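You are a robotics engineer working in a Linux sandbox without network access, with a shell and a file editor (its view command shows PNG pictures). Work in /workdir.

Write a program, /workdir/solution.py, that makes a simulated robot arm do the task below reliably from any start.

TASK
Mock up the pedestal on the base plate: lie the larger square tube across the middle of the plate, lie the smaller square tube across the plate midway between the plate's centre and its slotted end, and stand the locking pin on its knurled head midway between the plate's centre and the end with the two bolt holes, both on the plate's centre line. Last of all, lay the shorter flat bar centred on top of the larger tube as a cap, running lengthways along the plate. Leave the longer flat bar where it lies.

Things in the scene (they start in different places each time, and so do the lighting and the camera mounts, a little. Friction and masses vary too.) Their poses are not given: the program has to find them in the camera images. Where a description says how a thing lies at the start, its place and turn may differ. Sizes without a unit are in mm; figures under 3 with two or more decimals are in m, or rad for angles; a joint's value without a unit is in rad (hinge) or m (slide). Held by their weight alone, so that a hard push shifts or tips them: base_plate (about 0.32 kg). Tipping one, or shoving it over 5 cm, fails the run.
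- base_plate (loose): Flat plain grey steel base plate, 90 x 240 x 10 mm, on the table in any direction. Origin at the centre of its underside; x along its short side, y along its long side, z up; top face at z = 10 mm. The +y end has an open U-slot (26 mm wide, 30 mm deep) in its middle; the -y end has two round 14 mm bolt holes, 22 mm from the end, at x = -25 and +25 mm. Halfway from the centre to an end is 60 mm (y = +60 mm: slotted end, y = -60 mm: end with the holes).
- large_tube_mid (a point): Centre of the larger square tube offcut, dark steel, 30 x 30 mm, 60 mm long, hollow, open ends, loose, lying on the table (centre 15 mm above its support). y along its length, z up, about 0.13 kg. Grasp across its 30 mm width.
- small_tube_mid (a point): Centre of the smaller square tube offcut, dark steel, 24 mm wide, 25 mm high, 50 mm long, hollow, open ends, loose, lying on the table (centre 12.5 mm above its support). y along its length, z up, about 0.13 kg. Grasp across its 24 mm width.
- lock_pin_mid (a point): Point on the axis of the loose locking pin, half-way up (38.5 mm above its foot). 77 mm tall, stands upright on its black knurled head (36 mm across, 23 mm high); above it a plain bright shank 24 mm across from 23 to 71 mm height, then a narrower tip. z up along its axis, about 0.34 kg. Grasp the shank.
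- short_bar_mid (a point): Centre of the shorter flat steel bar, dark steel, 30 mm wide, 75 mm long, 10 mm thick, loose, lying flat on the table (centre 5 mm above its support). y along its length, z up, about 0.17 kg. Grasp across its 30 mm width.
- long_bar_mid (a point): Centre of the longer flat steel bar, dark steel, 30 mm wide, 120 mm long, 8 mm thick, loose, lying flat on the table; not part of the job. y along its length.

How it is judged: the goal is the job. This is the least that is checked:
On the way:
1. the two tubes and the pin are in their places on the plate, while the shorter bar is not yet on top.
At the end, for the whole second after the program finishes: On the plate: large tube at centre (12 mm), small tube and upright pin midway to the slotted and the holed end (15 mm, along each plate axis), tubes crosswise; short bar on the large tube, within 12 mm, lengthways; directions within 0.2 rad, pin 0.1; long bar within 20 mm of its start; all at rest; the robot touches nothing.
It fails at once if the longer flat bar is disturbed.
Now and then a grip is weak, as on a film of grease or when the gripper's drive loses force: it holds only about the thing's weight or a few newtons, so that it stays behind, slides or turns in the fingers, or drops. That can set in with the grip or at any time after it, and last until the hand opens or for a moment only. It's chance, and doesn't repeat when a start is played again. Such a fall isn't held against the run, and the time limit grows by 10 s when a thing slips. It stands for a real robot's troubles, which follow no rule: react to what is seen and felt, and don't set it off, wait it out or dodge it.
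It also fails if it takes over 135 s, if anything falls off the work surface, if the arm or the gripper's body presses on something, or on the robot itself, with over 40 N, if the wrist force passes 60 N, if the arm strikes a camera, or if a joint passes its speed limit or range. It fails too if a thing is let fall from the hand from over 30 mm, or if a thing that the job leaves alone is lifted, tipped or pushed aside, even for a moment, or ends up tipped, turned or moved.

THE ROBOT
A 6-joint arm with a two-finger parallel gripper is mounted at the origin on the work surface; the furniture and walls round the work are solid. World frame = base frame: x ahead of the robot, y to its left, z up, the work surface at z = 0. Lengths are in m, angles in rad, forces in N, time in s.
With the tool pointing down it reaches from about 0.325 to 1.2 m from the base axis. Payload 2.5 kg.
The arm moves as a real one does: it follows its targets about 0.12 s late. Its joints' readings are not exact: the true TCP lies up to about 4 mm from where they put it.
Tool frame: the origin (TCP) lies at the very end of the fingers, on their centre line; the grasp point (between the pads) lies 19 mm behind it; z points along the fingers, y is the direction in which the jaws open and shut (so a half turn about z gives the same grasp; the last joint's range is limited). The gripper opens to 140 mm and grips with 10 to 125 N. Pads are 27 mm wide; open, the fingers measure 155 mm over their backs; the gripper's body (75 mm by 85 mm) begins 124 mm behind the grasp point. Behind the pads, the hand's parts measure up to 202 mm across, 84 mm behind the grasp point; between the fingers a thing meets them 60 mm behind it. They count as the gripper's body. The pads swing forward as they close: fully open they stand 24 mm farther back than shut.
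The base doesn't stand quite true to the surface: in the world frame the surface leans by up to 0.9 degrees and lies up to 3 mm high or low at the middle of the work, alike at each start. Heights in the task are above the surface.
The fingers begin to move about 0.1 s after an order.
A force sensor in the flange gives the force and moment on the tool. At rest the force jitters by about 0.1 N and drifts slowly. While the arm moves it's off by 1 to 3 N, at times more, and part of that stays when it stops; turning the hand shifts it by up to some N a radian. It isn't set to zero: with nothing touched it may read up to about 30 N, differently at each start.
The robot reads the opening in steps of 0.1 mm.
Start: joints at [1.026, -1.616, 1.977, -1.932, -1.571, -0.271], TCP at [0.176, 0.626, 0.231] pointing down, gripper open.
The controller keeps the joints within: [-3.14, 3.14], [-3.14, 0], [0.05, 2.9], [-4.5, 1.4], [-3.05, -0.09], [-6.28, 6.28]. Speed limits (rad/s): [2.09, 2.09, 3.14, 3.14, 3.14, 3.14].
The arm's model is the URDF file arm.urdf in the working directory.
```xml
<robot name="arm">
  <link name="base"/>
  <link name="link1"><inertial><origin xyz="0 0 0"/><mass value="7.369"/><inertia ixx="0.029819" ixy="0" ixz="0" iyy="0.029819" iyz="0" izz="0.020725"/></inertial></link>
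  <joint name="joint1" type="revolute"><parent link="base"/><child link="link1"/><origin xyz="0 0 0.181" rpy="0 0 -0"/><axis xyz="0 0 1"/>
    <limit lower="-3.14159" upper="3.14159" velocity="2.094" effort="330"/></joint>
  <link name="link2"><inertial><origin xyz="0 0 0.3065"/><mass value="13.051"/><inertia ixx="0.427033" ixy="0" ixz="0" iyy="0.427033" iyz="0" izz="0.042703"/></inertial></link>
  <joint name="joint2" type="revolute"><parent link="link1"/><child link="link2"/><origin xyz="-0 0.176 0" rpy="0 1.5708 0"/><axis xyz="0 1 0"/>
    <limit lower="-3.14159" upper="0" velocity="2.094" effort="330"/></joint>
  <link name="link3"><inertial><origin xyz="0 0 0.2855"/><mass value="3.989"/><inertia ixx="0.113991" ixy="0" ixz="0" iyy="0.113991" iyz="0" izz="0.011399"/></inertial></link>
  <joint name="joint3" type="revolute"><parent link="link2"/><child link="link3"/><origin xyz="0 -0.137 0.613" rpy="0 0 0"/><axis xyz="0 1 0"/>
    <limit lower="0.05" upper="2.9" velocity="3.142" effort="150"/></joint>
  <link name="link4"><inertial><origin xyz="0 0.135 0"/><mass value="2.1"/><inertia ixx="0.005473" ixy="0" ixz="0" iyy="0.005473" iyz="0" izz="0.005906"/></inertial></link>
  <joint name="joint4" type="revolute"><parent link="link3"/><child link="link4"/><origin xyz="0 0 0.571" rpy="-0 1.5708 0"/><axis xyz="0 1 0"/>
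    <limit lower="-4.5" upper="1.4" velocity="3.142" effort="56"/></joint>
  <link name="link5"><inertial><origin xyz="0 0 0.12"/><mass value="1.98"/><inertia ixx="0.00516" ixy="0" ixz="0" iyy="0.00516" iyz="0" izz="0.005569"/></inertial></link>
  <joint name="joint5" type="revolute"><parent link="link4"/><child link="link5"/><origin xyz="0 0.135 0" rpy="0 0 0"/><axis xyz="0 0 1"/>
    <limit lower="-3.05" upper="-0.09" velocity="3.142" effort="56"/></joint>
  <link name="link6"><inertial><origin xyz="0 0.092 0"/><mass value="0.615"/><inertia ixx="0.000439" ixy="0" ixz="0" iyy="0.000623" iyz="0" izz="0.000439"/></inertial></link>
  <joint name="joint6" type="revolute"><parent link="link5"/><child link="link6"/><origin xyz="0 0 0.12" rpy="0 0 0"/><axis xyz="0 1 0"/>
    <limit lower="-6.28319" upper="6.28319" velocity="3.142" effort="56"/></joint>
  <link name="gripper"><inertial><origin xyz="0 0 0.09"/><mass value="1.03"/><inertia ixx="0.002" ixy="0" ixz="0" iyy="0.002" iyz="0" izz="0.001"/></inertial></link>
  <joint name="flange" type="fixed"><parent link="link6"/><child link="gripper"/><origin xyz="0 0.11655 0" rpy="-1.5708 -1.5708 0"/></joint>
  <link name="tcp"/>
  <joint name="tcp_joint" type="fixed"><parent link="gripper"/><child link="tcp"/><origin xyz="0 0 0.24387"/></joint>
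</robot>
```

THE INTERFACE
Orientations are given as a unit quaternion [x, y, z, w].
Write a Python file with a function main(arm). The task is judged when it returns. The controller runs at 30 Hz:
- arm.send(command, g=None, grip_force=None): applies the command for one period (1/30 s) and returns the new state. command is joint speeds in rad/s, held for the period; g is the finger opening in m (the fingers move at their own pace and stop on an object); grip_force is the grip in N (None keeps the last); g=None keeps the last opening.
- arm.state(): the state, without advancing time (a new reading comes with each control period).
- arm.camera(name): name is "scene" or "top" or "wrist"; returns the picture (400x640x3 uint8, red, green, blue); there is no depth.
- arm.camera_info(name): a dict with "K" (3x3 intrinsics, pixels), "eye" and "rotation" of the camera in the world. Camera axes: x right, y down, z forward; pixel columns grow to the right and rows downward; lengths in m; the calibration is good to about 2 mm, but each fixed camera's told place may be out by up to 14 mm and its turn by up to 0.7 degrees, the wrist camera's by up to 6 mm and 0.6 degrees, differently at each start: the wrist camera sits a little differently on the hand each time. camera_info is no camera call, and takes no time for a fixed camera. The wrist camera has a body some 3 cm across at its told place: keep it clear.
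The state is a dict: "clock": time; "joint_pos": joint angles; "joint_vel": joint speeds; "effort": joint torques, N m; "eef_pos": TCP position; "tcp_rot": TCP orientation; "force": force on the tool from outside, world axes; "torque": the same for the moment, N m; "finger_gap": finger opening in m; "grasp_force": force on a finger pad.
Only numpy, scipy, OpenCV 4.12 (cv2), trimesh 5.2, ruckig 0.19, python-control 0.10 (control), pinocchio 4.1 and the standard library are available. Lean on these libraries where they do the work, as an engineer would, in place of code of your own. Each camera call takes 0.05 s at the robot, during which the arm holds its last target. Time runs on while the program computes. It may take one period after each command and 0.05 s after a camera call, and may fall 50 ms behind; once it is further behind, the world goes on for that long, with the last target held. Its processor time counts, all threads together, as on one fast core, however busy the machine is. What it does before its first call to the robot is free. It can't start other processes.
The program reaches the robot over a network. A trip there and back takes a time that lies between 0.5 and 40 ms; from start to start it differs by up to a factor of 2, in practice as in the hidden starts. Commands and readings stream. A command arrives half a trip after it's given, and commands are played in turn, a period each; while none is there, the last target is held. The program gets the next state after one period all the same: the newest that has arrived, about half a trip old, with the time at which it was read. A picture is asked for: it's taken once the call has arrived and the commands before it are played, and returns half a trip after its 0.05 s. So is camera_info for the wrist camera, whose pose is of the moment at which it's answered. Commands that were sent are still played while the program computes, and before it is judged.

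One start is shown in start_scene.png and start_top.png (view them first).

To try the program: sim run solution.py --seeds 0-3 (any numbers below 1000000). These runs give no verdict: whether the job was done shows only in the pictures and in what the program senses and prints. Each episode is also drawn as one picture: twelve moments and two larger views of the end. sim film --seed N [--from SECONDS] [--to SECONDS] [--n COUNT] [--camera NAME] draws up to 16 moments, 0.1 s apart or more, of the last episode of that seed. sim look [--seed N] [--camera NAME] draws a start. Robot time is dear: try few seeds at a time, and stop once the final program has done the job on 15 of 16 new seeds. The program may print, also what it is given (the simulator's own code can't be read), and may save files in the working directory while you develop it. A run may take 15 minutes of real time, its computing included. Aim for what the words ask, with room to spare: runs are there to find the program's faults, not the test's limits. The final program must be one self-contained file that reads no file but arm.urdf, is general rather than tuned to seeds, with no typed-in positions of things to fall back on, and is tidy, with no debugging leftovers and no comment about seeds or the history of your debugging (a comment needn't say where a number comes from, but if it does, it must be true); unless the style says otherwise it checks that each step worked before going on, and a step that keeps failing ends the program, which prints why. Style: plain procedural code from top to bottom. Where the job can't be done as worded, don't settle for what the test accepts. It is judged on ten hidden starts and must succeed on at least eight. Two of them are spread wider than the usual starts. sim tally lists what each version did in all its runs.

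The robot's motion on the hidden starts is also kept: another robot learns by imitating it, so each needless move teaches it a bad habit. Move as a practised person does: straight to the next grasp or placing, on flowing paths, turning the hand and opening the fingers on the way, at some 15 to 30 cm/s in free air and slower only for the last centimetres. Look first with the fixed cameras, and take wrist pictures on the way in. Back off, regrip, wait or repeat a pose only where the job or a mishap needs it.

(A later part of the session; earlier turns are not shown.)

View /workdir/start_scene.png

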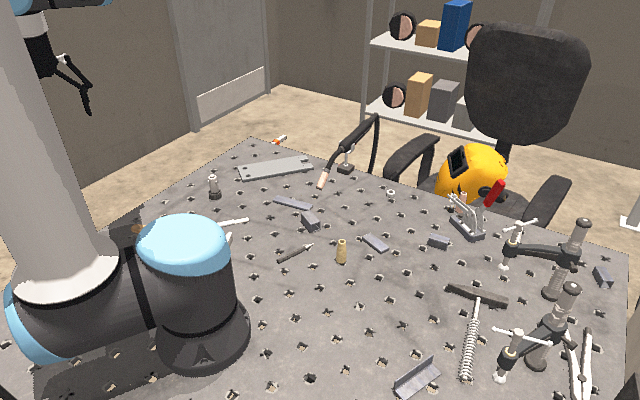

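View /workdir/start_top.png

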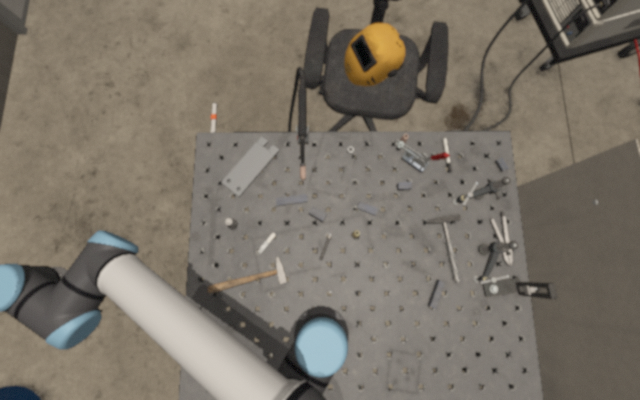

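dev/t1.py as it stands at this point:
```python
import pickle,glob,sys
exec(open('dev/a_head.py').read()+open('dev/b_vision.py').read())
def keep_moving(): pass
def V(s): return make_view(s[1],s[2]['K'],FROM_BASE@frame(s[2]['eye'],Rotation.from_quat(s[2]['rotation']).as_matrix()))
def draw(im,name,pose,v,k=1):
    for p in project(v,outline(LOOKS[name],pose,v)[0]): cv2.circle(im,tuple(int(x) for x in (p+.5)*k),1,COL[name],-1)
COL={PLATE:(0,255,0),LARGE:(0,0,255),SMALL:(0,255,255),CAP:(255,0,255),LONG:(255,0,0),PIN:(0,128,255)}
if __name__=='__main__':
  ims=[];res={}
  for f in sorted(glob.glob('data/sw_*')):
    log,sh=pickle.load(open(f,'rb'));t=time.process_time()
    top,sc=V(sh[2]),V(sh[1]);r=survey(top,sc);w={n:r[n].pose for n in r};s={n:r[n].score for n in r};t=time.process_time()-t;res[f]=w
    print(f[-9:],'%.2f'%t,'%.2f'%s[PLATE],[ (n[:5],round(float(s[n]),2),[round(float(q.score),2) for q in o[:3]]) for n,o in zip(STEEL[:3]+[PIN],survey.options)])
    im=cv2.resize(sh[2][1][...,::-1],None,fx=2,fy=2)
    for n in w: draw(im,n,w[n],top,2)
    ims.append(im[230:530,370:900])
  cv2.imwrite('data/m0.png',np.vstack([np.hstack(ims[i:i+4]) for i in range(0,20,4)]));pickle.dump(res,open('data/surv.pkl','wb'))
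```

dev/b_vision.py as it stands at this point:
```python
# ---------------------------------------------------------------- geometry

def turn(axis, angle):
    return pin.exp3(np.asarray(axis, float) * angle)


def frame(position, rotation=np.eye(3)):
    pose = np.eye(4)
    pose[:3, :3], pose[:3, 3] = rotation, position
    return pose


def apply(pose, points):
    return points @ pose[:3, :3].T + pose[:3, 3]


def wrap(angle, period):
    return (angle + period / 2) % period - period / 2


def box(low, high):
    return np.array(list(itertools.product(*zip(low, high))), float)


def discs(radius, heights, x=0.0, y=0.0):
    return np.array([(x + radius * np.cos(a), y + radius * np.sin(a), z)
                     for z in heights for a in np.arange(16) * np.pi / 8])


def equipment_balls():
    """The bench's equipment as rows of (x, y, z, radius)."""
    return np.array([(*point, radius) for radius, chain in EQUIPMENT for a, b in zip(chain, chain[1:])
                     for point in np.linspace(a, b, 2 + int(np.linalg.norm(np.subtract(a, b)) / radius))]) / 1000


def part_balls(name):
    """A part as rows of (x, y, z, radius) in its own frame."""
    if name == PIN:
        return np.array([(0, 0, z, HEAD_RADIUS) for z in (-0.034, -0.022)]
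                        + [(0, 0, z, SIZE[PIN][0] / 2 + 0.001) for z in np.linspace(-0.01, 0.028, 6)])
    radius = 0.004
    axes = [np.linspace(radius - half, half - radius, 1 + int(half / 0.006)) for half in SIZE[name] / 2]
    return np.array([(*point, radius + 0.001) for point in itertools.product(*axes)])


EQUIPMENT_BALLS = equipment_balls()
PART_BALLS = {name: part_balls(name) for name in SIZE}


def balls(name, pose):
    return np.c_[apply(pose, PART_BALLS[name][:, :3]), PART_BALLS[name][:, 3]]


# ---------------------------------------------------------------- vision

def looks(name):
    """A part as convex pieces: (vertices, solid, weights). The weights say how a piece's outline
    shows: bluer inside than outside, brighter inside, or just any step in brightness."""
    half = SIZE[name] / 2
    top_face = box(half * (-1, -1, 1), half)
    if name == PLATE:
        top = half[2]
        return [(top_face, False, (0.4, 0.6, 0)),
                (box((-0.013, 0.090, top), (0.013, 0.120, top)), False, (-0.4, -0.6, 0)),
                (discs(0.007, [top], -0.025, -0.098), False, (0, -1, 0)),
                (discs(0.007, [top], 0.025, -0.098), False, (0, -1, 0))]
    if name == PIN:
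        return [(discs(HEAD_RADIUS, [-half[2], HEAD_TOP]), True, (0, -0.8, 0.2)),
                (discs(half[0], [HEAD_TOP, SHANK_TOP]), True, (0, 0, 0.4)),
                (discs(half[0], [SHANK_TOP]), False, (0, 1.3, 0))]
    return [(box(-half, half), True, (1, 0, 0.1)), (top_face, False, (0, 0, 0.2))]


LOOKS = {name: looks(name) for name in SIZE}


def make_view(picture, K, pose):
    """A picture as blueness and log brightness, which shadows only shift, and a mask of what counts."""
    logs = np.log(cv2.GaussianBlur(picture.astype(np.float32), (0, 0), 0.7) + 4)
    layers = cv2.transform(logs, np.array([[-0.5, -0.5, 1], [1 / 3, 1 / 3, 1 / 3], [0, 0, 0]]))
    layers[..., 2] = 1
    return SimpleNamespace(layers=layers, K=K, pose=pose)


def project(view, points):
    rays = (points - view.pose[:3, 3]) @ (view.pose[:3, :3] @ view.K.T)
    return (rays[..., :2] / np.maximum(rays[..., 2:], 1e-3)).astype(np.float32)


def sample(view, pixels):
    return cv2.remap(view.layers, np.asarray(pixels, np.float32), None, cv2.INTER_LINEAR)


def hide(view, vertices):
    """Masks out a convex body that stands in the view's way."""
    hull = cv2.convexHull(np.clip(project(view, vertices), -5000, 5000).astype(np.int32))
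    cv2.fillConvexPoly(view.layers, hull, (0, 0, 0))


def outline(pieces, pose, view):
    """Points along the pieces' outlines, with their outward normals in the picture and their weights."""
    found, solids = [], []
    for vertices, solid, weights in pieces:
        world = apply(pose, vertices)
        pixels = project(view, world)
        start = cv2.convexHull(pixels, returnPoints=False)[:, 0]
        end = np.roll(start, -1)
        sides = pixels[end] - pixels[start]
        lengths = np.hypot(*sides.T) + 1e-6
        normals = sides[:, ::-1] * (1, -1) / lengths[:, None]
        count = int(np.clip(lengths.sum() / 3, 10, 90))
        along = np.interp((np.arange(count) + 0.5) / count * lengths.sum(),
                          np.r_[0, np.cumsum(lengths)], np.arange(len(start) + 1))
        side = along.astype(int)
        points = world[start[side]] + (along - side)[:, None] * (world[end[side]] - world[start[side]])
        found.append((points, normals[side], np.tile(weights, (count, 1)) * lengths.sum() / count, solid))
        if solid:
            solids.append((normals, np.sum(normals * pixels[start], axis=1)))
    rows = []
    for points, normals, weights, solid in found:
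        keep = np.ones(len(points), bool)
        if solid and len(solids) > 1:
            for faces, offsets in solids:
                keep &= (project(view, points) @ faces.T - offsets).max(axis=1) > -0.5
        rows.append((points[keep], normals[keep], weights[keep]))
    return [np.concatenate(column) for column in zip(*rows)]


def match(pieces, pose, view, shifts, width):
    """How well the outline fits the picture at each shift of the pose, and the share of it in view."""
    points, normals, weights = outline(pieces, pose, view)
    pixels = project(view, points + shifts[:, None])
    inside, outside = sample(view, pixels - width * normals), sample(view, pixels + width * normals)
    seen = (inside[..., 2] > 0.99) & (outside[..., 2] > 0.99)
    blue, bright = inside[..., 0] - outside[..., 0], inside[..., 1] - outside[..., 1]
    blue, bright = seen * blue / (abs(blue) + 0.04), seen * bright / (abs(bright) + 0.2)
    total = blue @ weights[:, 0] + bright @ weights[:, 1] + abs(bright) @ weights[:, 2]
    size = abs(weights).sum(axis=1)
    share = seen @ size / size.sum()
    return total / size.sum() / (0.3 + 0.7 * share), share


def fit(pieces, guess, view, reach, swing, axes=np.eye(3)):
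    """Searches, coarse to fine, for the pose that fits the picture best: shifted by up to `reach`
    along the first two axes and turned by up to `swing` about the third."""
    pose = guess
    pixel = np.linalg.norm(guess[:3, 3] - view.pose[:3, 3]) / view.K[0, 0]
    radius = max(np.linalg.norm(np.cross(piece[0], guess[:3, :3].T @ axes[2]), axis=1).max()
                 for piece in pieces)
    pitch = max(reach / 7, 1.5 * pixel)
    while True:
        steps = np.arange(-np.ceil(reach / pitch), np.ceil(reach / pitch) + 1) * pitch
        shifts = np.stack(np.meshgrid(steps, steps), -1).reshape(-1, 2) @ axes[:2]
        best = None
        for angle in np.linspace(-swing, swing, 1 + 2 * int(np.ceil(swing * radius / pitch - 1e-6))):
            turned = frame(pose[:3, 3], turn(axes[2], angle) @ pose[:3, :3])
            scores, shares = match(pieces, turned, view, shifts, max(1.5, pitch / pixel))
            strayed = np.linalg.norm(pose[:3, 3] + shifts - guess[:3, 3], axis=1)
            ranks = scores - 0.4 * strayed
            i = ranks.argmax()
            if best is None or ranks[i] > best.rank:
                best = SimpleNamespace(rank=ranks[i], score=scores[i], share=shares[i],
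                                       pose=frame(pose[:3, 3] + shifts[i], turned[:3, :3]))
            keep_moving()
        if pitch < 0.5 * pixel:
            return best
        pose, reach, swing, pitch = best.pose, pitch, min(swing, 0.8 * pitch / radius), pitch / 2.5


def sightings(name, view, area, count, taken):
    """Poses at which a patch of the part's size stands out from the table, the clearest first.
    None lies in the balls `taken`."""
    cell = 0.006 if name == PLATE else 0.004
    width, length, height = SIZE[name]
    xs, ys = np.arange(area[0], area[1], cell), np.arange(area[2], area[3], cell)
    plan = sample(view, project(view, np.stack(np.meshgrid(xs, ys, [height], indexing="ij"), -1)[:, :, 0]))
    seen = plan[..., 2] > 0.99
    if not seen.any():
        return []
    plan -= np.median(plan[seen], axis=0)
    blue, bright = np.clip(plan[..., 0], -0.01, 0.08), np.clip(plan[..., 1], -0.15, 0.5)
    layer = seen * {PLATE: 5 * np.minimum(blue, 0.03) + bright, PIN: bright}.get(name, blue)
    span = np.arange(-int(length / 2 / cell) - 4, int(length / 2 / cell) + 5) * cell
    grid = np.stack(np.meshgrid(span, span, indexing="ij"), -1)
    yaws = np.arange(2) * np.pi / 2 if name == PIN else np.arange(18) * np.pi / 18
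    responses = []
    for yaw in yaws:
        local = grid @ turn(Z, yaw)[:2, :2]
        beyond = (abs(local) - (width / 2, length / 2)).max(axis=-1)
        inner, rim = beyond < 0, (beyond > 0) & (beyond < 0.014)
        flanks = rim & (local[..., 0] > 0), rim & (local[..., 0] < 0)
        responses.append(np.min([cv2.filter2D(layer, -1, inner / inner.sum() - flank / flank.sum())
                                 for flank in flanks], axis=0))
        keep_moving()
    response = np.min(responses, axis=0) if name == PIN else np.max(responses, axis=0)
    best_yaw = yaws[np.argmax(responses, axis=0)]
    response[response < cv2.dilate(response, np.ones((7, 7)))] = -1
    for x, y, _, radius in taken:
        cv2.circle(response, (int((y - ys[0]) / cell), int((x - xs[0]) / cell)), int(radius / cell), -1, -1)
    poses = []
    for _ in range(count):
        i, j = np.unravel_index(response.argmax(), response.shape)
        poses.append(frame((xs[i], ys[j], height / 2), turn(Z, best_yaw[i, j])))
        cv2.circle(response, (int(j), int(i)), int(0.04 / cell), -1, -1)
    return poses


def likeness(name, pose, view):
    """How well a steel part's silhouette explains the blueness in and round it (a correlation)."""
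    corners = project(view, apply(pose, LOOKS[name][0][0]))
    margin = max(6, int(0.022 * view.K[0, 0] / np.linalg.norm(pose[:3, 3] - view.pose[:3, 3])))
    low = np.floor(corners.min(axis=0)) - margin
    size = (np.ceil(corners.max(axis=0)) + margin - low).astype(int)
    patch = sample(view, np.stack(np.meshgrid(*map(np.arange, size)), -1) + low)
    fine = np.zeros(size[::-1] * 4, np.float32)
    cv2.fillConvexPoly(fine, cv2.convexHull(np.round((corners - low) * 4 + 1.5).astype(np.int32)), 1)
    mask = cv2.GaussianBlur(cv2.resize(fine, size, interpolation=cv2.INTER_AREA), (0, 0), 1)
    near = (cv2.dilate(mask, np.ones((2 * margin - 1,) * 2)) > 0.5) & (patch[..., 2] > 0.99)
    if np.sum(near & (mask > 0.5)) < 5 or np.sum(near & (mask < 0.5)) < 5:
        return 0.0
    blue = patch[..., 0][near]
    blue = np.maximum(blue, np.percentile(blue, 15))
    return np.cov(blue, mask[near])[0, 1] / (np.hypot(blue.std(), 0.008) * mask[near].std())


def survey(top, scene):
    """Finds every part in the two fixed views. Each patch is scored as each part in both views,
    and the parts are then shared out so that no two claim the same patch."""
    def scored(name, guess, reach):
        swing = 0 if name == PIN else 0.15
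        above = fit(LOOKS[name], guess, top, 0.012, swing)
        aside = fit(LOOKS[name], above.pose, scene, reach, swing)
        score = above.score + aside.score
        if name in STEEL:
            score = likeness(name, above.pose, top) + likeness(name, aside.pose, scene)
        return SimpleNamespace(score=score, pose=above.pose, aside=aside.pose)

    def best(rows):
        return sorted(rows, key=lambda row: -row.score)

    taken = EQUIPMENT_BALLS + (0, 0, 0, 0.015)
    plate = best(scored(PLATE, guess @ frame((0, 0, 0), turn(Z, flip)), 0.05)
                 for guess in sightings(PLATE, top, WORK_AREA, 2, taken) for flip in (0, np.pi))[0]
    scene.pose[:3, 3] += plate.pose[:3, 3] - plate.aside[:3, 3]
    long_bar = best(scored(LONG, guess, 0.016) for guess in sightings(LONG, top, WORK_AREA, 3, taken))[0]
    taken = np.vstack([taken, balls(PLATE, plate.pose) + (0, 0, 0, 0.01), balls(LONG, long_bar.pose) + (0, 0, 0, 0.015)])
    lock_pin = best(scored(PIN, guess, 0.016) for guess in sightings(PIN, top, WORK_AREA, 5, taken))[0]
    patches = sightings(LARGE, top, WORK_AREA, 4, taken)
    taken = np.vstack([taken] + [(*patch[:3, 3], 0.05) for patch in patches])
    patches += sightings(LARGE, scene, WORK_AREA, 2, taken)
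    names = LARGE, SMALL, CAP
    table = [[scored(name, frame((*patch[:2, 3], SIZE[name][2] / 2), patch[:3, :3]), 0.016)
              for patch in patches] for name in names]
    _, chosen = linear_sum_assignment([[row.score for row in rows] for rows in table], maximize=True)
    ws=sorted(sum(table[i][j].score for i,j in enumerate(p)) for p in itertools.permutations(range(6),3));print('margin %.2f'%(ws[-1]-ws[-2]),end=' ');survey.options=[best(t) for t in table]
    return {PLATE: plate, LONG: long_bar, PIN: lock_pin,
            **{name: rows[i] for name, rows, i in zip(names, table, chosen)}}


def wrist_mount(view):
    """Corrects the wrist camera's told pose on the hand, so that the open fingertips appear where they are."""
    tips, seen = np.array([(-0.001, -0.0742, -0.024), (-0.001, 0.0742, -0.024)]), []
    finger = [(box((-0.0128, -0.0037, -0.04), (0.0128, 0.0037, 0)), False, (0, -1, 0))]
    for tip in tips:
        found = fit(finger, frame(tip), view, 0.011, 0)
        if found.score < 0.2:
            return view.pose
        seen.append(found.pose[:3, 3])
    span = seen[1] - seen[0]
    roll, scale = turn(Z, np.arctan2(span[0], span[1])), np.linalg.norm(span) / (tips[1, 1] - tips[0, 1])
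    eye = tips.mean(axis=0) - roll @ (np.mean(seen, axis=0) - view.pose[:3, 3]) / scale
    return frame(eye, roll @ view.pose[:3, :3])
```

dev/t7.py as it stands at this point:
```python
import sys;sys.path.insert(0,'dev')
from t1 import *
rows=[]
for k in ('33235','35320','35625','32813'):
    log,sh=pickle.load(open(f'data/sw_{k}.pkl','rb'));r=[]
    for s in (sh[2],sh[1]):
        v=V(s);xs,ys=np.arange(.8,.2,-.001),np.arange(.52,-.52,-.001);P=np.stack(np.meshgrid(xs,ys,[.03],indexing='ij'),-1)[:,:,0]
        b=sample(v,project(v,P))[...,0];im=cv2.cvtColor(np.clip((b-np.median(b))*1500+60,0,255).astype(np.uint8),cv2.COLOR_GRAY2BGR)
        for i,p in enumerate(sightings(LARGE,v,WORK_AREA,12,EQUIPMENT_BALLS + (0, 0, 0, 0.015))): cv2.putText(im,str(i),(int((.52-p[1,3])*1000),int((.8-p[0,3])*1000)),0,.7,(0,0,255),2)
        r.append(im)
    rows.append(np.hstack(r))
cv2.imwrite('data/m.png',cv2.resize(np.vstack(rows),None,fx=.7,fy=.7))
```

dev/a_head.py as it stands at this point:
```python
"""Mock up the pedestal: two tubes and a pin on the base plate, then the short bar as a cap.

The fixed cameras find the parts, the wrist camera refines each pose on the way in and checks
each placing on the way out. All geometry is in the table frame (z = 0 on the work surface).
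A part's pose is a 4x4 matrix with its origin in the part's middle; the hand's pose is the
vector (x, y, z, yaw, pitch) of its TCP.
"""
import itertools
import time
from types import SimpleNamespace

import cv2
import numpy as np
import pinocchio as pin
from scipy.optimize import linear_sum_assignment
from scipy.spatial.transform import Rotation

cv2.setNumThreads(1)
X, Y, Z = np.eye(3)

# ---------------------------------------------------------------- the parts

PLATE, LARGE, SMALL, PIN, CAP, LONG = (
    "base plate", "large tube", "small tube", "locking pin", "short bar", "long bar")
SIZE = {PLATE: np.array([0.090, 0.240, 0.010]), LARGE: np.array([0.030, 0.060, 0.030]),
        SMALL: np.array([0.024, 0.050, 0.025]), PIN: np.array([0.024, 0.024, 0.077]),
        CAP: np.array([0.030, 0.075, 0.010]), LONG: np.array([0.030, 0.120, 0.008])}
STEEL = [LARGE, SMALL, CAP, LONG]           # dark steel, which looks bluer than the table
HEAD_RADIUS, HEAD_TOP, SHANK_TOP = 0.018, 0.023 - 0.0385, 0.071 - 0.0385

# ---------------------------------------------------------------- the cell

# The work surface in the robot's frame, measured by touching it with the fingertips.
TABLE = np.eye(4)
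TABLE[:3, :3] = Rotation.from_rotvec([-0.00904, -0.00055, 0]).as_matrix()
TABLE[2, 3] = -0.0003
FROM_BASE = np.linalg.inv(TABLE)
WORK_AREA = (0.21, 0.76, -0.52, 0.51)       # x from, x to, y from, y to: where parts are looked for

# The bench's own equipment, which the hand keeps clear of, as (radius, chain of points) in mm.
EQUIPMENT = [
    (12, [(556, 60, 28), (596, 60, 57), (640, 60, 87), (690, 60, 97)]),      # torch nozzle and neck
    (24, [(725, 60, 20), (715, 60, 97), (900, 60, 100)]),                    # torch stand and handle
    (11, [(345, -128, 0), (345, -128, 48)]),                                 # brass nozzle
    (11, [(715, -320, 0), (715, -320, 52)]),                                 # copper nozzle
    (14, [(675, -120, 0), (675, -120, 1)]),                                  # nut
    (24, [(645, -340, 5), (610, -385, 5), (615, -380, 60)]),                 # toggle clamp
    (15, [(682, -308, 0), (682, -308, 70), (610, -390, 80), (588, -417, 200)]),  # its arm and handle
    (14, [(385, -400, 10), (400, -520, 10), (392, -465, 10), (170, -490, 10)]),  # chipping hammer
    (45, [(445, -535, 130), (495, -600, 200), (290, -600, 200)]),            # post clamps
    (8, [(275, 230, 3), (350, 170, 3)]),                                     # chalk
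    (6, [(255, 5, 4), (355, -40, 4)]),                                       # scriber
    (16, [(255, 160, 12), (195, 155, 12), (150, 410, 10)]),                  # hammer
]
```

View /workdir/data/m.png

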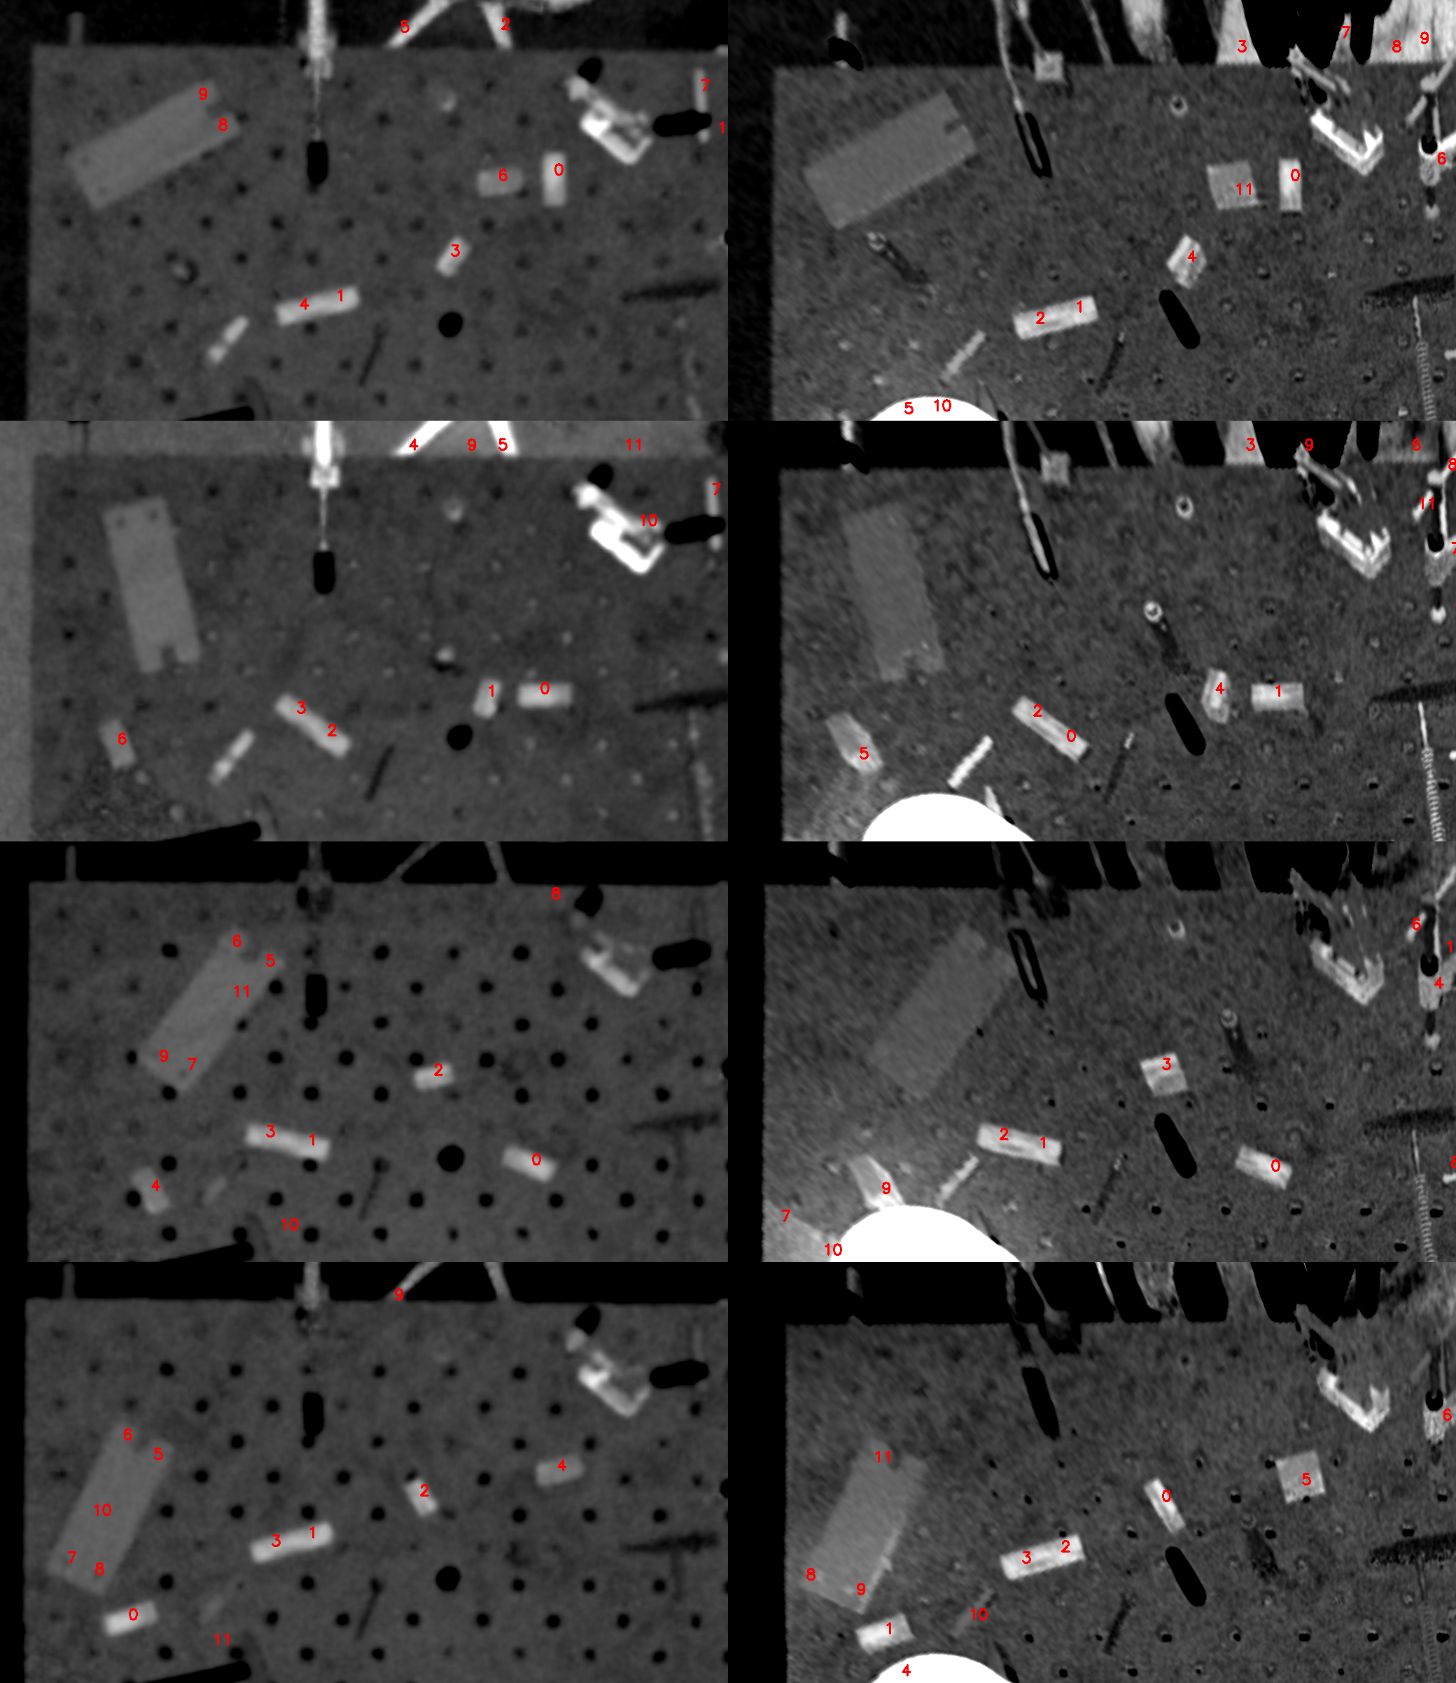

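```bash
cd /workdir; python3 - <<'E'
v=open('dev/b_vision.py').read()
v=v.replace('''    patches = sightings(LARGE, top, WORK_AREA, 4, taken)
    taken = np.vstack([taken] + [(*patch[:3, 3], 0.05) for patch in patches])
    patches += sightings(LARGE, scene, WORK_AREA, 2, taken)
''','''    patches = sightings(LARGE, top, WORK_AREA, 6, taken)
''')
v=v.replace('''            score = likeness(name, above.pose, top) + likeness(name, aside.pose, scene)
''','''            score = likeness(name, above.pose, top)
            score += max(likeness(name, aside.pose, scene), score - 0.3)    # the arm may hide it from aside
''')
open('dev/b_vision.py','w').write(v)
E
sed -i 's/WORK_AREA = (0.21, 0.76, -0.52, 0.51)/WORK_AREA = (0.21, 0.73, -0.48, 0.50)/' dev/a_head.py;  python3 dev/t1.py; sed -i '/ws=sorted/d' dev/b_vision.py
cat >> dev/a_head.py <<'E'

# ---------------------------------------------------------------- the job

# Each part's middle in the plate's frame, and its turn about z. The cap goes over the large tube.
GOALS = {LARGE: ((0, 0, 0.020), np.pi / 2), SMALL: ((0, 0.060, 0.0175), np.pi / 2),
         PIN: ((0, -0.060, 0.0435), 0), CAP: ((0, 0, 0.040), 0)}
TIP_BELOW_MIDDLE = {LARGE: 0.011, SMALL: 0.0085, PIN: 0.0105, CAP: 0.0032}     # where the fingertips go
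PLACE_TOLERANCE, TURN_TOLERANCE = 0.007, 0.1
TRIES = 4

PERIOD = 1 / 30
SPEED, TURN_SPEED, RAMP = 0.28, 1.5, 0.4    # in free air: m/s, rad/s, and s to get up to speed
GRIP = 25.0
HOVER = 0.04                                # how far above a part or its place the last approach begins
E
cat > dev/c_motion.py <<'E'

# ---------------------------------------------------------------- motion

MODEL = pin.buildModelFromUrdf("arm.urdf")
DATA, TCP = MODEL.createData(), MODEL.getFrameId("tcp")

# The robot's side of things. The hand's path is `base` plus the smooth `glides`, which may overlap.
bot = SimpleNamespace(arm=None, state=None, joints=None, base=None, glides=[], now=0.0, busy_since=0.0,
                      gap=0.14, K=None, mount=None, held=None, in_hand=None)
where = {}      # each part's pose
doubt = {}      # and how far off that may be


def hand_frame(pose):
    return frame(pose[:3], turn(Z, pose[3]) @ turn(Y, pose[4]) @ turn(X, np.pi))


def hand_pose(hand, near_yaw):
    yaw = np.arctan2(hand[0, 1], -hand[1, 1])
    fingers = turn(Z, -yaw) @ hand[:3, 2]
    return np.r_[hand[:3, 3], near_yaw + wrap(yaw - near_yaw, 2 * np.pi), np.arctan2(-fingers[0], -fingers[2])]


def told_frame(position, quaternion):
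    return FROM_BASE @ frame(position, Rotation.from_quat(quaternion).as_matrix())


def hand_at(joints):
    pin.framesForwardKinematics(MODEL, DATA, joints)
    return FROM_BASE @ DATA.oMf[TCP].homogeneous


def solve_joints(pose, joints, rounds=3):
    target = TABLE @ hand_frame(pose)
    for _ in range(rounds):
        jacobian = pin.computeFrameJacobian(MODEL, DATA, joints, TCP, pin.LOCAL_WORLD_ALIGNED)
        hand = TABLE @ hand_at(joints)
        error = np.r_[target[:3, 3] - hand[:3, 3], pin.log3(target[:3, :3] @ hand[:3, :3].T)]
        change = jacobian.T @ np.linalg.solve(jacobian @ jacobian.T + 1e-5 * np.eye(6), error)
        joints = np.clip(joints + change / max(1, abs(change).max() / 0.5),
                         MODEL.lowerPositionLimit + 0.03, MODEL.upperPositionLimit - 0.03)
    return joints


def reachable(pose):
    joints = solve_joints(pose, bot.joints, 15)
    return np.allclose(hand_at(joints), hand_frame(pose), atol=0.001)


def glide(change, start, duration, ramp=RAMP):
    """A move by `change` at an even speed, with smooth ends."""
    return SimpleNamespace(change=np.r_[change, np.zeros(5 - len(change))], start=start,
                           duration=duration, ramp=min(ramp, duration / 2), end=start + duration)


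def path_at(when, glides):
    def ramped(t, ramp):
        u = min(max(t / ramp, 0), 1)
        return ramp * (u ** 3 - u ** 4 / 2) + max(t - ramp, 0)

    pose = bot.base.copy()
    for g in glides:
        t, even = when - g.start, g.duration - g.ramp
        pose += g.change * (ramped(t, g.ramp) - ramped(t - even, g.ramp)) / even
    return pose


def path_end():
    """When and where the planned path ends."""
    end = max([bot.now] + [g.end for g in bot.glides])
    return end, path_at(end, bot.glides)


def step():
    """Plays one period of the path."""
    bot.now += PERIOD
    bot.base = path_at(bot.now, [g for g in bot.glides if g.end <= bot.now])
    bot.glides = [g for g in bot.glides if g.end > bot.now]
    speeds = (solve_joints(path_at(bot.now, bot.glides), bot.joints) - bot.joints) / PERIOD
    speeds /= max(1, np.max(abs(speeds) / MODEL.velocityLimit) / 0.8)
    bot.joints = bot.joints + speeds * PERIOD
    bot.state = bot.arm.send(speeds, bot.gap, GRIP)
    bot.busy_since = time.process_time()
    if bot.held and bot.state["finger_gap"] < SIZE[bot.held][0] - 0.005:
        raise Mishap("it slipped out of the fingers")


def keep_moving():
    """Called amid long computations, so that the arm doesn't stall."""
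    if bot.glides and time.process_time() - bot.busy_since > 0.018:
        step()


def run_until(when):
    while bot.now < when - PERIOD / 2:
        step()


def brake():
    """Gives up the planned path and comes smoothly to rest."""
    here, ramp = path_at(bot.now, bot.glides), 0.25
    change = (here - path_at(bot.now - PERIOD, bot.glides)) / PERIOD * ramp
    bot.base, bot.glides = here - change / 2, [glide(change, bot.now - ramp, 2 * ramp, ramp)]


def descend():
    """Plays the rest of the path, and stops at once if the hand meets something. Says whether it did."""
    forces = [bot.state["force"][2]]
    while bot.now < path_end()[0] + 0.12 and (bot.glides or abs(sinking()) > 0.0004):
        step()
        limit = 3.0 if sinking() < 0.003 else 6.0
        if bot.state["force"][2] - np.median(forces[-10:]) > limit:
            bot.base, bot.glides = path_at(bot.now, bot.glides), []
            bot.base[2] = hand_at(bot.state["joint_pos"])[2, 3] + 0.0003
            return True
        forces.append(bot.state["force"][2])
    return False


def sinking():
    """How far the hand still is above its target."""
    return hand_at(bot.state["joint_pos"])[2, 3] - path_at(bot.now, bot.glides)[2]


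def pads_back(gap):
    """How far the fingertips stand behind the TCP: the pads swing on 100 mm links."""
    return 0.1 - np.sqrt(0.1 ** 2 - (gap / 2 - 0.005) ** 2)


def hand_boxes(gap):
    """The hand as boxes (low corner, high corner) in the tool frame."""
    y, z = gap / 2, -pads_back(gap)
    finger = [((-0.014, y, z - 0.042), (0.014, y + 0.008, z)),
              ((-0.014, y, z - 0.068), (0.014, y + 0.018, z - 0.042)),
              ((-0.019, y, z - 0.100), (0.019, y + 0.033, z - 0.068))]
    other = [((low[0], -high[1], low[2]), (high[0], -low[1], high[2])) for low, high in finger]
    wide = max(0.065, y + 0.025)
    return np.array(finger + other + [((-0.019, -wide, -0.21), (0.019, wide, z - 0.100)),      # links
                                      ((-0.038, -0.043, -0.30), (0.038, 0.043, -0.143)),       # body
                                      ((0.048, -0.043, -0.245), (0.090, -0.003, -0.203))])     # camera


def obstacles(*but):
    return np.vstack([EQUIPMENT_BALLS] + [balls(name, where[name]) for name in where if name not in but])


def clearance(pose, gap, things, load=None):
    """The least distance from the hand, and from the part (name, pose in the hand) that it holds, to the balls."""
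    hand = hand_frame(pose)
    things = things[np.hypot(*(things[:, :2] - pose[:2]).T) < 0.15 + 0.3 * abs(pose[4])]
    bodies = [(hand, hand_boxes(gap))]
    if load:
        half = np.maximum(SIZE[load[0]] / 2, HEAD_RADIUS if load[0] == PIN else 0)
        bodies.append((hand @ load[1], np.array([(-half, half)])))
    least = 0.1
    for body, boxes in bodies:
        points = ((things[:, :3] - body[:3, 3]) @ body[:3, :3])[:, None]
        beyond = np.maximum(boxes[:, 0] - points, points - boxes[:, 1])
        distance = np.linalg.norm(np.maximum(beyond, 0), axis=-1) + np.minimum(beyond.max(axis=-1), 0)
        least = (distance - things[:, 3:]).min(initial=least)
    return least


def travel(goal, gap, *but):
    """Adds an arc to `goal`: up, across and down in one flowing move, as low as the things in the way allow.
    Returns the times at which the move across starts and ends."""
    _, here = path_end()
    change, things = goal - here, obstacles(*but)
    load = (bot.held, bot.in_hand) if bot.held else None
    across = RAMP + max(np.hypot(*change[:2]) / SPEED, np.hypot(*change[3:]) / TURN_SPEED, 0.2)
    line = np.linspace(here[:2], goal[:2], 21)[1:-1]
    nearest = line[np.hypot(*line.T).argmin()]
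    bow = nearest * max(0, min(0.38, np.hypot(*here[:2]), np.hypot(*goal[:2])) / np.hypot(*nearest) - 1)
    at_ends = clearance(path_at(bot.now, bot.glides), gap, things, load), clearance(goal, gap, things, load)
    lowest = max(here[2], goal[2], min(0.11, 0.05 + 0.25 * np.hypot(*change[:2])))
    best = None
    for extra, overlap in ((0, 1), (0.03, 1), (0.06, 1), (0.06, 0.4), (0.1, 0.5), (0.1, 0), (0.16, 0)):
        rise, fall = lowest + extra - here[2], lowest + extra - goal[2]
        up, down = RAMP + max(rise / 0.18, 0.3), RAMP + max(fall / 0.18, 0.3)
        start = bot.now + 2 * PERIOD + (1 - overlap) * up
        down_from = max(start + across + 0.15 - down * (0.2 + 0.8 * overlap), bot.now + 0.5 * up * (rise > 0))
        glides = [glide((0, 0, rise), bot.now + 2 * PERIOD, up), glide(change * (1, 1, 0, 1, 1), start, across),
                  glide(bow, start, across * 0.6, across), glide(-bow, start + across * 0.4, across * 0.6, across),
                  glide((0, 0, -fall), down_from, down)]
        spare = 1
        for when in np.linspace(start, start + across, 8 + int(across / 0.12)):
            pose = path_at(when, bot.glides + glides)
            wanted = min(0.025, at_ends[0] + 0.2 * np.hypot(*(pose - here)[:2]),
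                         at_ends[1] + 0.2 * np.hypot(*(pose - goal)[:2]))
            spare = min(spare, clearance(pose, gap, things, load) - wanted)
        if best is None or spare > best[0]:
            best = spare, glides
        if spare > -0.003:
            break
    bot.glides += best[1]
    return best[1][1].start, best[1][1].end

E
sed -i 's/^# -* the parts/class Mishap(Exception):\n    """A step went wrong; the part has to be found and taken again."""\n\n\n&/' dev/a_head.py
cat > dev/d_job.py <<'E'

# ---------------------------------------------------------------- looking from the wrist

def wrist_view():
    """A wrist picture with the camera's pose at the moment it was taken, and the hand masked out."""
    before = bot.state
    picture = bot.arm.camera("wrist")
    after = bot.arm.state()
    bot.busy_since = time.process_time()
    share = np.clip(1 - 0.05 / max(after["clock"] - before["clock"], 0.05), 0, 1)
    hand = hand_at(before["joint_pos"] + share * (after["joint_pos"] - before["joint_pos"]))
    view = make_view(picture, bot.K, hand @ bot.mount)
    view.hand = hand
    gaps = before["finger_gap"], after["finger_gap"]
    for gap in gaps:
        boxes = [box(low - 0.001, high + 0.001) for low, high in hand_boxes(gap)]
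        for side, knuckle in ((1, boxes[2]), (-1, boxes[5])):
            root = box((-0.02, side * 0.008, -0.185), (0.02, side * 0.065, -0.17))
            hide(view, apply(hand, np.vstack([knuckle, root])))
        for corners in boxes[:6] + [box((-0.038, -0.043, -0.17), (0.038, 0.043, -0.143))]:
            hide(view, apply(hand, corners))
    keep_moving()
    return view


def refine(name, view):
    """Updates a part's pose from a wrist picture, and says whether the part was seen there."""
    pieces, guess = LOOKS[name], where[name]
    if match(pieces, guess, view, np.zeros((1, 3)), 1.5)[1][0] < 0.3:
        return False
    upright_pin = name == PIN and guess[2, 2] > 0.9
    found = fit(pieces, guess, view, doubt[name], 0 if upright_pin else 0.05 if name == PLATE else 0.15)
    if found.score < 0.25 or found.share < (0.7 if doubt[name] > 0.012 and name != PLATE else 0.4):
        return False
    if doubt[name] == FIXED_CAMERA_DOUBT:       # what the fixed cameras got wrong here, they got wrong everywhere
        for other in where:
            if other != name and doubt[other] == FIXED_CAMERA_DOUBT:
                where[other] = frame(found.pose[:3, 3] - guess[:3, 3]) @ where[other]
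                doubt[other] = 0.022
    where[name], doubt[name] = found.pose, 0.01
    return True


def look_round(*names):
    """Refines the named parts, and any other that the wrist camera hasn't seen yet."""
    view = wrist_view()
    seen = [refine(name, view) for name in names]
    for other in where:
        if other not in names and doubt[other] > 0.012:
            refine(other, view)
    return all(seen)


# ---------------------------------------------------------------- picking and placing

def goal_of(name):
    position, yaw = GOALS[name]
    goal = where[PLATE] @ frame(position, turn(Z, yaw))
    if name == CAP:
        goal[:2, 3] = where[LARGE][:2, 3]
    return goal


def misplacement(name):
    """How far a part is from its goal: distance and angle."""
    off = np.linalg.inv(goal_of(name)) @ where[name]
    return np.linalg.norm(off[:3, 3]), np.arccos(min(1, off[2, 2] if name == PIN else abs(off[1, 1])))


def in_place(name):
    distance, angle = misplacement(name)
    return distance < PLACE_TOLERANCE and angle < TURN_TOLERANCE


def spins(name):
    """The turns about a part's z axis that make no difference to it."""
    return [frame((0, 0, 0), turn(Z, angle)) for angle in np.arange(0, 6.28, np.pi / (8 if name == PIN else 1))]


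def grasps(name):
    """Ways to hold a part as it lies, as (the hand's frame in the part's, how awkward it is), plainest first."""
    for pitch in (0, 0.2, -0.2, 0.4, -0.4):
        depth = TIP_BELOW_MIDDLE[name] - 0.0135 * abs(np.sin(pitch))
        yield [spin @ hand_frame((0, 0, -depth, np.pi / 2, pitch)) for spin in spins(name)], 5 * abs(pitch)


def effort(pose, after, gap, things, load=None):
    """What a hand pose costs: the turn to get there, and any lack of room on the way down to it."""
    room = min(clearance(pose + (0, 0, rise, 0, 0), gap, things, load) for rise in (0, HOVER))
    keep_moving()
    wound_up = max(0, abs(pose[3]) - 2.0)
    return abs(pose[3] - after[3]) + wound_up + 600 * max(0, 0.008 - room) + 100 * (not reachable(pose))


def choose_placing(name, in_hand, after):
    """The best hand pose for setting a held part down: (cost, the hand's frame in the goal's)."""
    things = obstacles(name, PLATE, *[LARGE] * (name == CAP))
    options = []
    for spin in spins(name):
        relative = spin @ np.linalg.inv(in_hand)
        pose = hand_pose(goal_of(name) @ relative, after[3])
        options.append((effort(pose, after, SIZE[name][0] + 0.012, things, (name, in_hand)), spin))
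    return min(options, key=lambda option: option[0])


def choose_grasp(name):
    """The best grasp, for the picking and the placing together: (the hand's frame in the part's, opening)."""
    _, here = path_end()
    things = obstacles(name, *[other for other in where if where[other][2, 3] + SIZE[other][2] / 2
                               < where[name][2, 3] - SIZE[name][2] / 2 + 0.002])
    best = None
    for family, awkward in grasps(name):
        if best and best[0] < awkward + 3:
            break
        cost, grasp, gap = min(((effort(hand_pose(where[name] @ grasp, here[3]), here, SIZE[name][0] + spare, things)
                                 + 100 * (0.024 - spare), grasp, SIZE[name][0] + spare)
                                for grasp in family for spare in (0.024, 0.014)), key=lambda option: option[0])
        cost += awkward + choose_placing(name, np.linalg.inv(grasp), hand_pose(where[name] @ grasp, here[3]))[0]
        if best is None or cost < best[0]:
            best = cost, grasp, gap
    return best[1:]


def steer(goal):
    """Bends the rest of the path sideways so that it ends over `goal`. Returns the size of the bend."""
    change = (goal - path_end()[1]) * (1, 1, 0, 1, 1)
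    size = np.hypot(*change[:2]) + 0.04 * abs(change[3])
    bot.glides.append(glide(change, bot.now, 0.3 + 12 * size))
    return size


def go_down(height, bend, creep=0.0):
    """The last approach, which follows on from the arc once the hand is lined up."""
    end, pose = path_end()
    drop = pose[2] - height
    down = glide((0, 0, -drop), max(bot.now + 10 * max(bend - 0.003, 0), end - 0.35), 0.45 + drop / 0.16)
    bot.glides.append(down)
    if creep:
        bot.glides.append(glide((0, 0, -creep), down.end - 0.25, 0.15 + creep / 0.009, 0.15))
    return descend()


def lift(height):
    bot.glides.append(glide((0, 0, height), bot.now, 0.8))


def pick(name):
    grasp, gap = choose_grasp(name)

    def target():
        return hand_pose(where[name] @ grasp, path_end()[1][3])

    top = balls(name, where[name])[:, 2].max() + 0.005
    start, end = travel(np.r_[target()[:2], top + HOVER, target()[3:]], gap, name)
    run_until(start + 0.2)
    bot.gap = gap
    if doubt[name] > 0.012 and end - bot.now > 0.9:
        run_until(end - 0.7)
        look_round(name)
        steer(target())
    run_until(end - 0.05)
    if not look_round(name):
        raise Mishap("it isn't where it was seen")
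    pose = target()
    if go_down(pose[2] - pads_back(SIZE[name][0]), steer(pose)) and bot.base[2] > pose[2] + 0.003:
        raise Mishap("the fingers came down on something")

    bot.gap = 0.0
    gaps = []
    while len(gaps) < 45 and not (len(gaps) > 4 and abs(gaps[-1] - gaps[-3]) < 0.0003 and gaps[-1] < gap - 0.002):
        step()
        gaps.append(bot.state["finger_gap"])
    if abs(gaps[-1] - SIZE[name][0]) > 0.003:
        raise Mishap(f"the fingers closed to {gaps[-1] * 1000:.0f} mm")
    bot.held, bot.in_hand = name, np.linalg.inv(hand_at(bot.state["joint_pos"])) @ where[name] @ np.eye(4)
    bot.in_hand = np.linalg.inv(grasp)
    bot.in_hand[:3, 3] = (np.linalg.inv(hand_at(bot.state["joint_pos"])) @ where[name])[:3, 3] * (1, 0, 1)
    lift(0.06)


def place(name):
    _, spin = choose_placing(name, bot.in_hand, path_end()[1])

    def target():
        return hand_pose(goal_of(name) @ spin @ np.linalg.inv(bot.in_hand), path_end()[1][3])

    run_until(bot.glides[0].start + 0.3)
    _, end = travel(target() + (0, 0, HOVER + 0.01, 0, 0), SIZE[name][0], name)
    run_until(end - 0.05)
    view = wrist_view()
    held = fit(LOOKS[name], view.hand @ bot.in_hand, view, 0.012, 0.15, view.hand[:3, [0, 2, 1]].T)
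    hide(view, apply(view.hand @ bot.in_hand, np.vstack([piece[0] for piece in LOOKS[name]]) * 1.1))
    refine(PLATE, view)
    pose = target()
    touched = go_down(pose[2] + 0.002, steer(pose), creep=0.005)
    where[name], doubt[name] = hand_at(bot.state["joint_pos"]) @ bot.in_hand, 0.01
    print('   place', touched, round((hand_at(bot.state["joint_pos"])[2,3]-pose[2])*1000,1), 'held', round(held.score,2), round(held.share,2), np.round(((np.linalg.inv(view.hand) @ held.pose)-bot.in_hand)[:3,3]*1000,1), np.round(pin.log3((np.linalg.inv(view.hand) @ held.pose)[:3,:3]@bot.in_hand[:3,:3].T),2))
    where[name][2, 3] = goal_of(name)[2, 3]
    bot.held, bot.gap = None, SIZE[name][0] + 0.016
    give_up = bot.now + 1
    while bot.state["finger_gap"] < SIZE[name][0] + 0.006 and bot.now < give_up:
        step()
    lift(SIZE[name][2] + 0.045)
    run_until(bot.now + 0.45)
    if not look_round(name):
        raise Mishap("it isn't where it was set down")


def main(arm):
    bot.arm, bot.state = arm, arm.state()
    bot.joints = bot.state["joint_pos"]
    bot.base = hand_pose(hand_at(bot.joints), 0)

    views = {}
    for camera in ("top", "scene", "wrist"):
        info = arm.camera_info(camera)
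        views[camera] = make_view(arm.camera(camera), info["K"], told_frame(info["eye"], info["rotation"]))
    views["wrist"].pose = np.linalg.inv(hand_at(bot.joints)) @ views["wrist"].pose
    bot.K, bot.mount = views["wrist"].K, wrist_mount(views["wrist"])
    for name, found in survey(views["top"], views["scene"]).items():
        where[name], doubt[name] = found.pose, FIXED_CAMERA_DOUBT

    for name in GOALS:
        try:
            pick(name)
            place(name)
            print(name, misplacement(name), bot.state['clock'])
        except Mishap as mishap:
            print(name, mishap, bot.state['clock'])
            bot.held=None;brake();run_until(bot.now+1);wrist_view()
            return
    run_until(path_end()[0] + 0.2)
E
echo 'FIXED_CAMERA_DOUBT = 0.035' >> dev/a_head.py
cat > dev/z_debug.py <<'E'

import pickle
_L=SimpleNamespace(steps=[],fits=[],views=[],surv=None)
_step,_fit,_mv,_main,_survey=step,fit,make_view,main,survey
def step():
    try:_step()
    finally:_L.steps.append((bot.now,path_at(bot.now,bot.glides),bot.state,bot.gap,bot.held))
def make_view(p,K,pose):
    v=_mv(p,K,pose);v.i=len(_L.views);_L.views.append([p,K,pose.copy(),bot.state['clock'],v]);return v
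def fit(pieces,guess,view,*a,**k):
    r=_fit(pieces,guess,view,*a,**k)
    if view.i>2:_L.fits.append((view.i,[n for n in LOOKS if LOOKS[n] is pieces][0],guess.copy(),r.pose.copy(),r.score,r.share))
    return r
def survey(*a):
    r=_survey(*a);_L.surv={n:(r[n].pose.copy(),r[n].score) for n in r};return r
def main(arm):
    k='%05d'%(abs(arm.camera_info('scene')['eye'][0])*1e5);print('key',k)
    try:_main(arm)
    finally:
        for v in _L.views: v[4]=np.packbits(v[4].layers[...,2]>.99)
        pickle.dump(vars(_L),open(f'data/run_{k}.pkl','wb'))
E
cat > dev/build.sh <<'E'
cat dev/a_head.py dev/b_vision.py dev/c_motion.py dev/d_job.py > solution.py; cat solution.py dev/z_debug.py > dev/dbg.py
E
cat > dev/show.py <<'E'
import sys,pickle;exec(open('solution.py').read())
np.set_printoptions(suppress=True,precision=1,linewidth=200)
COL={PLATE:(0,255,0),LARGE:(0,0,255),SMALL:(0,255,255),CAP:(255,0,255),LONG:(255,0,0),PIN:(0,128,255)}
L=pickle.load(open(f'data/run_{sys.argv[1]}.pkl','rb'));ims=[]
a,b=(int(sys.argv[2]),int(sys.argv[3])) if len(sys.argv)>2 else (3,99)
for i,(p,K,pose,t,m) in enumerate(L['views']):
    if not a<=i<=b: continue
    im=p[...,::-1].copy();m=np.unpackbits(m).reshape(400,640);im[m==0,2]=im[m==0,2]//2+50;v=SimpleNamespace(K=K,pose=pose)
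    for j,n,g,r,sc,shr in L['fits']:
        if j==i:
            print(i,'%.1f'%t,n,r[:3,3]*1e3,'d',(r-g)[:3,3]*1e3,'yaw %.2f s %.2f v %.2f'%(np.arctan2(r[1,0],r[0,0]),sc,shr))
            for q in project(v,outline(LOOKS[n],r,v)[0]): cv2.circle(im,tuple(int(x) for x in q+.5),0 if sc<.25 else 1,COL[n],-1)
    cv2.putText(im,'%d t%.1f'%(i,t),(5,20),0,.7,(0,0,255),2);ims.append(im)
while len(ims)%3: ims.append(ims[0]*0)
cv2.imwrite('data/m.png',np.vstack([np.hstack(ims[i:i+3]) for i in range(0,len(ims),3)]))
E
sh dev/build.sh; sim run dev/dbg.py --seeds 1
```

```text
margin 0.37 32330.pkl 0.94 0.82 [('large', 1.7, [1.7, 1.63, 1.51]), ('small', 1.81, [1.81, 1.57, 1.52]), ('short', 1.81, [1.81, 1.65, 1.59])]
margin 0.24 32335.pkl 0.92 0.76 [('large', 1.71, [1.71, 1.67, 1.61]), ('small', 1.84, [1.84, 1.66, 1.64]), ('short', 1.83, [1.83, 1.68, 1.62])]
margin 0.42 32813.pkl 1.19 0.84 [('large', 1.75, [1.75, 1.6, 1.46]), ('small', 1.83, [1.83, 1.54, 1.47]), ('short', 1.66, [1.66, 1.61, 1.37])]
margin 0.29 33085.pkl 1.12 0.82 [('large', 1.71, [1.71, 1.64, 1.57]), ('small', 1.85, [1.85, 1.73, 1.5]), ('short', 1.8, [1.8, 1.62, 1.51])]
margin 0.42 33225.pkl 1.00 0.87 [('large', 1.64, [1.64, 1.58, 1.55]), ('small', 1.82, [1.82, 1.66, 1.45]), ('short', 1.84, [1.84, 1.57, 1.3])]
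margin 0.33 33235.pkl 0.92 0.83 [('large', 1.73, [1.73, 1.66, 1.59]), ('small', 1.8, [1.81, 1.8, 1.61]), ('short', 1.81, [1.81, 1.45, 1.34])]
margin 0.24 33555.pkl 0.75 0.85 [('large', 1.65, [1.65, 1.65, 1.65]), ('small', 1.81, [1.81, 1.78, 1.47]), ('short', 1.8, [1.8, 1.58, 1.44])]
margin 0.24 33803.pkl 0.83 0.83 [('large', 1.63, [1.67, 1.63, 1.54]), ('small', 1.85, [1.85, 1.58, 1.57]), ('short', 1.82, [1.82, 1.66, 1.45])]
margin 0.36 33968.pkl 1.03 0.74 [('large', 1.48, [1.61, 1.58, 1.48]), ('small', 1.82, [1.82, 1.64, 1.29]), ('short', 1.83, [1.83, 1.42, 1.36])]
margin 0.25 34015.pkl 1.04 0.77 [('large', 1.74, [1.75, 1.74, 1.5]), ('small', 1.79, [1.8, 1.79, 1.62]), ('short', 1.85, [1.85, 1.59, 1.27])]
margin 0.50 34235.pkl 0.86 0.77 [('large', 1.67, [1.67, 1.43, 1.39]), ('small', 1.73, [1.73, 1.6, 1.51]), ('short', 1.8, [1.8, 1.44, 1.16])]
margin 0.24 34401.pkl 0.95 0.91 [('large', 1.72, [1.72, 1.68, 1.52]), ('small', 1.85, [1.85, 1.66, 1.65]), ('short', 1.82, [1.82, 1.68, 1.67])]
margin 0.33 35020.pkl 0.97 0.86 [('large', 1.71, [1.71, 1.66, 1.58]), ('small', 1.82, [1.82, 1.67, 1.54]), ('short', 1.82, [1.82, 1.6, 1.34])]
margin 0.11 35133.pkl 1.05 0.82 [('large', 1.72, [1.79, 1.72, 1.67]), ('small', 1.84, [1.84, 1.83, 1.5]), ('short', 1.84, [1.84, 1.66, 1.66])]
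margin 0.28 35320.pkl 1.26 0.81 [('large', 1.65, [1.65, 1.58, 1.52]), ('small', 1.8, [1.8, 1.59, 1.58]), ('short', 1.81, [1.81, 1.57, 1.3])]
margin 0.31 35557.pkl 1.16 0.72 [('large', 1.71, [1.71, 1.57, 1.49]), ('small', 1.77, [1.77, 1.59, 1.56]), ('short', 1.81, [1.81, 1.65, 1.51])]
margin 0.20 35625.pkl 0.74 0.74 [('large', 1.33, [1.65, 1.63, 1.33]), ('small', 1.8, [1.8, 1.67, 1.29]), ('short', 1.83, [1.83, 1.43, 1.3])]
margin 0.31 35709.pkl 0.73 0.89 [('large', 1.74, [1.74, 1.59, 1.53]), ('small', 1.75, [1.75, 1.72, 1.55]), ('short', 1.79, [1.79, 1.5, 1.39])]
margin 0.32 35906.pkl 0.81 0.89 [('large', 1.73, [1.73, 1.63, 1.58]), ('small', 1.81, [1.81, 1.64, 1.6]), ('short', 1.82, [1.82, 1.59, 1.42])]
margin 0.31 36424.pkl 0.78 0.82 [('large', 1.7, [1.7, 1.55, 1.51]), ('small', 1.78, [1.78, 1.61, 1.55]), ('short', 1.82, [1.82, 1.49, 1.48])]
seed 1: ran (11.57 s, 0.66 s of it while the program computed)
  peaks (forces smoothed over 0.04 s; joint_speed as a share of its limit): {'wrist_N': 8.32, 'joint_speed': 0.44}
  printed:
    key 32335
       place True 0.1 held 0.2 0.3 [ 0.7  0.  -0.6] [-0.   -0.07  0.  ]
    large tube it isn't where it was set down 9.2167
seed 1 drawn, picture: /workdir/pics/film_24_1.png
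1 run
```

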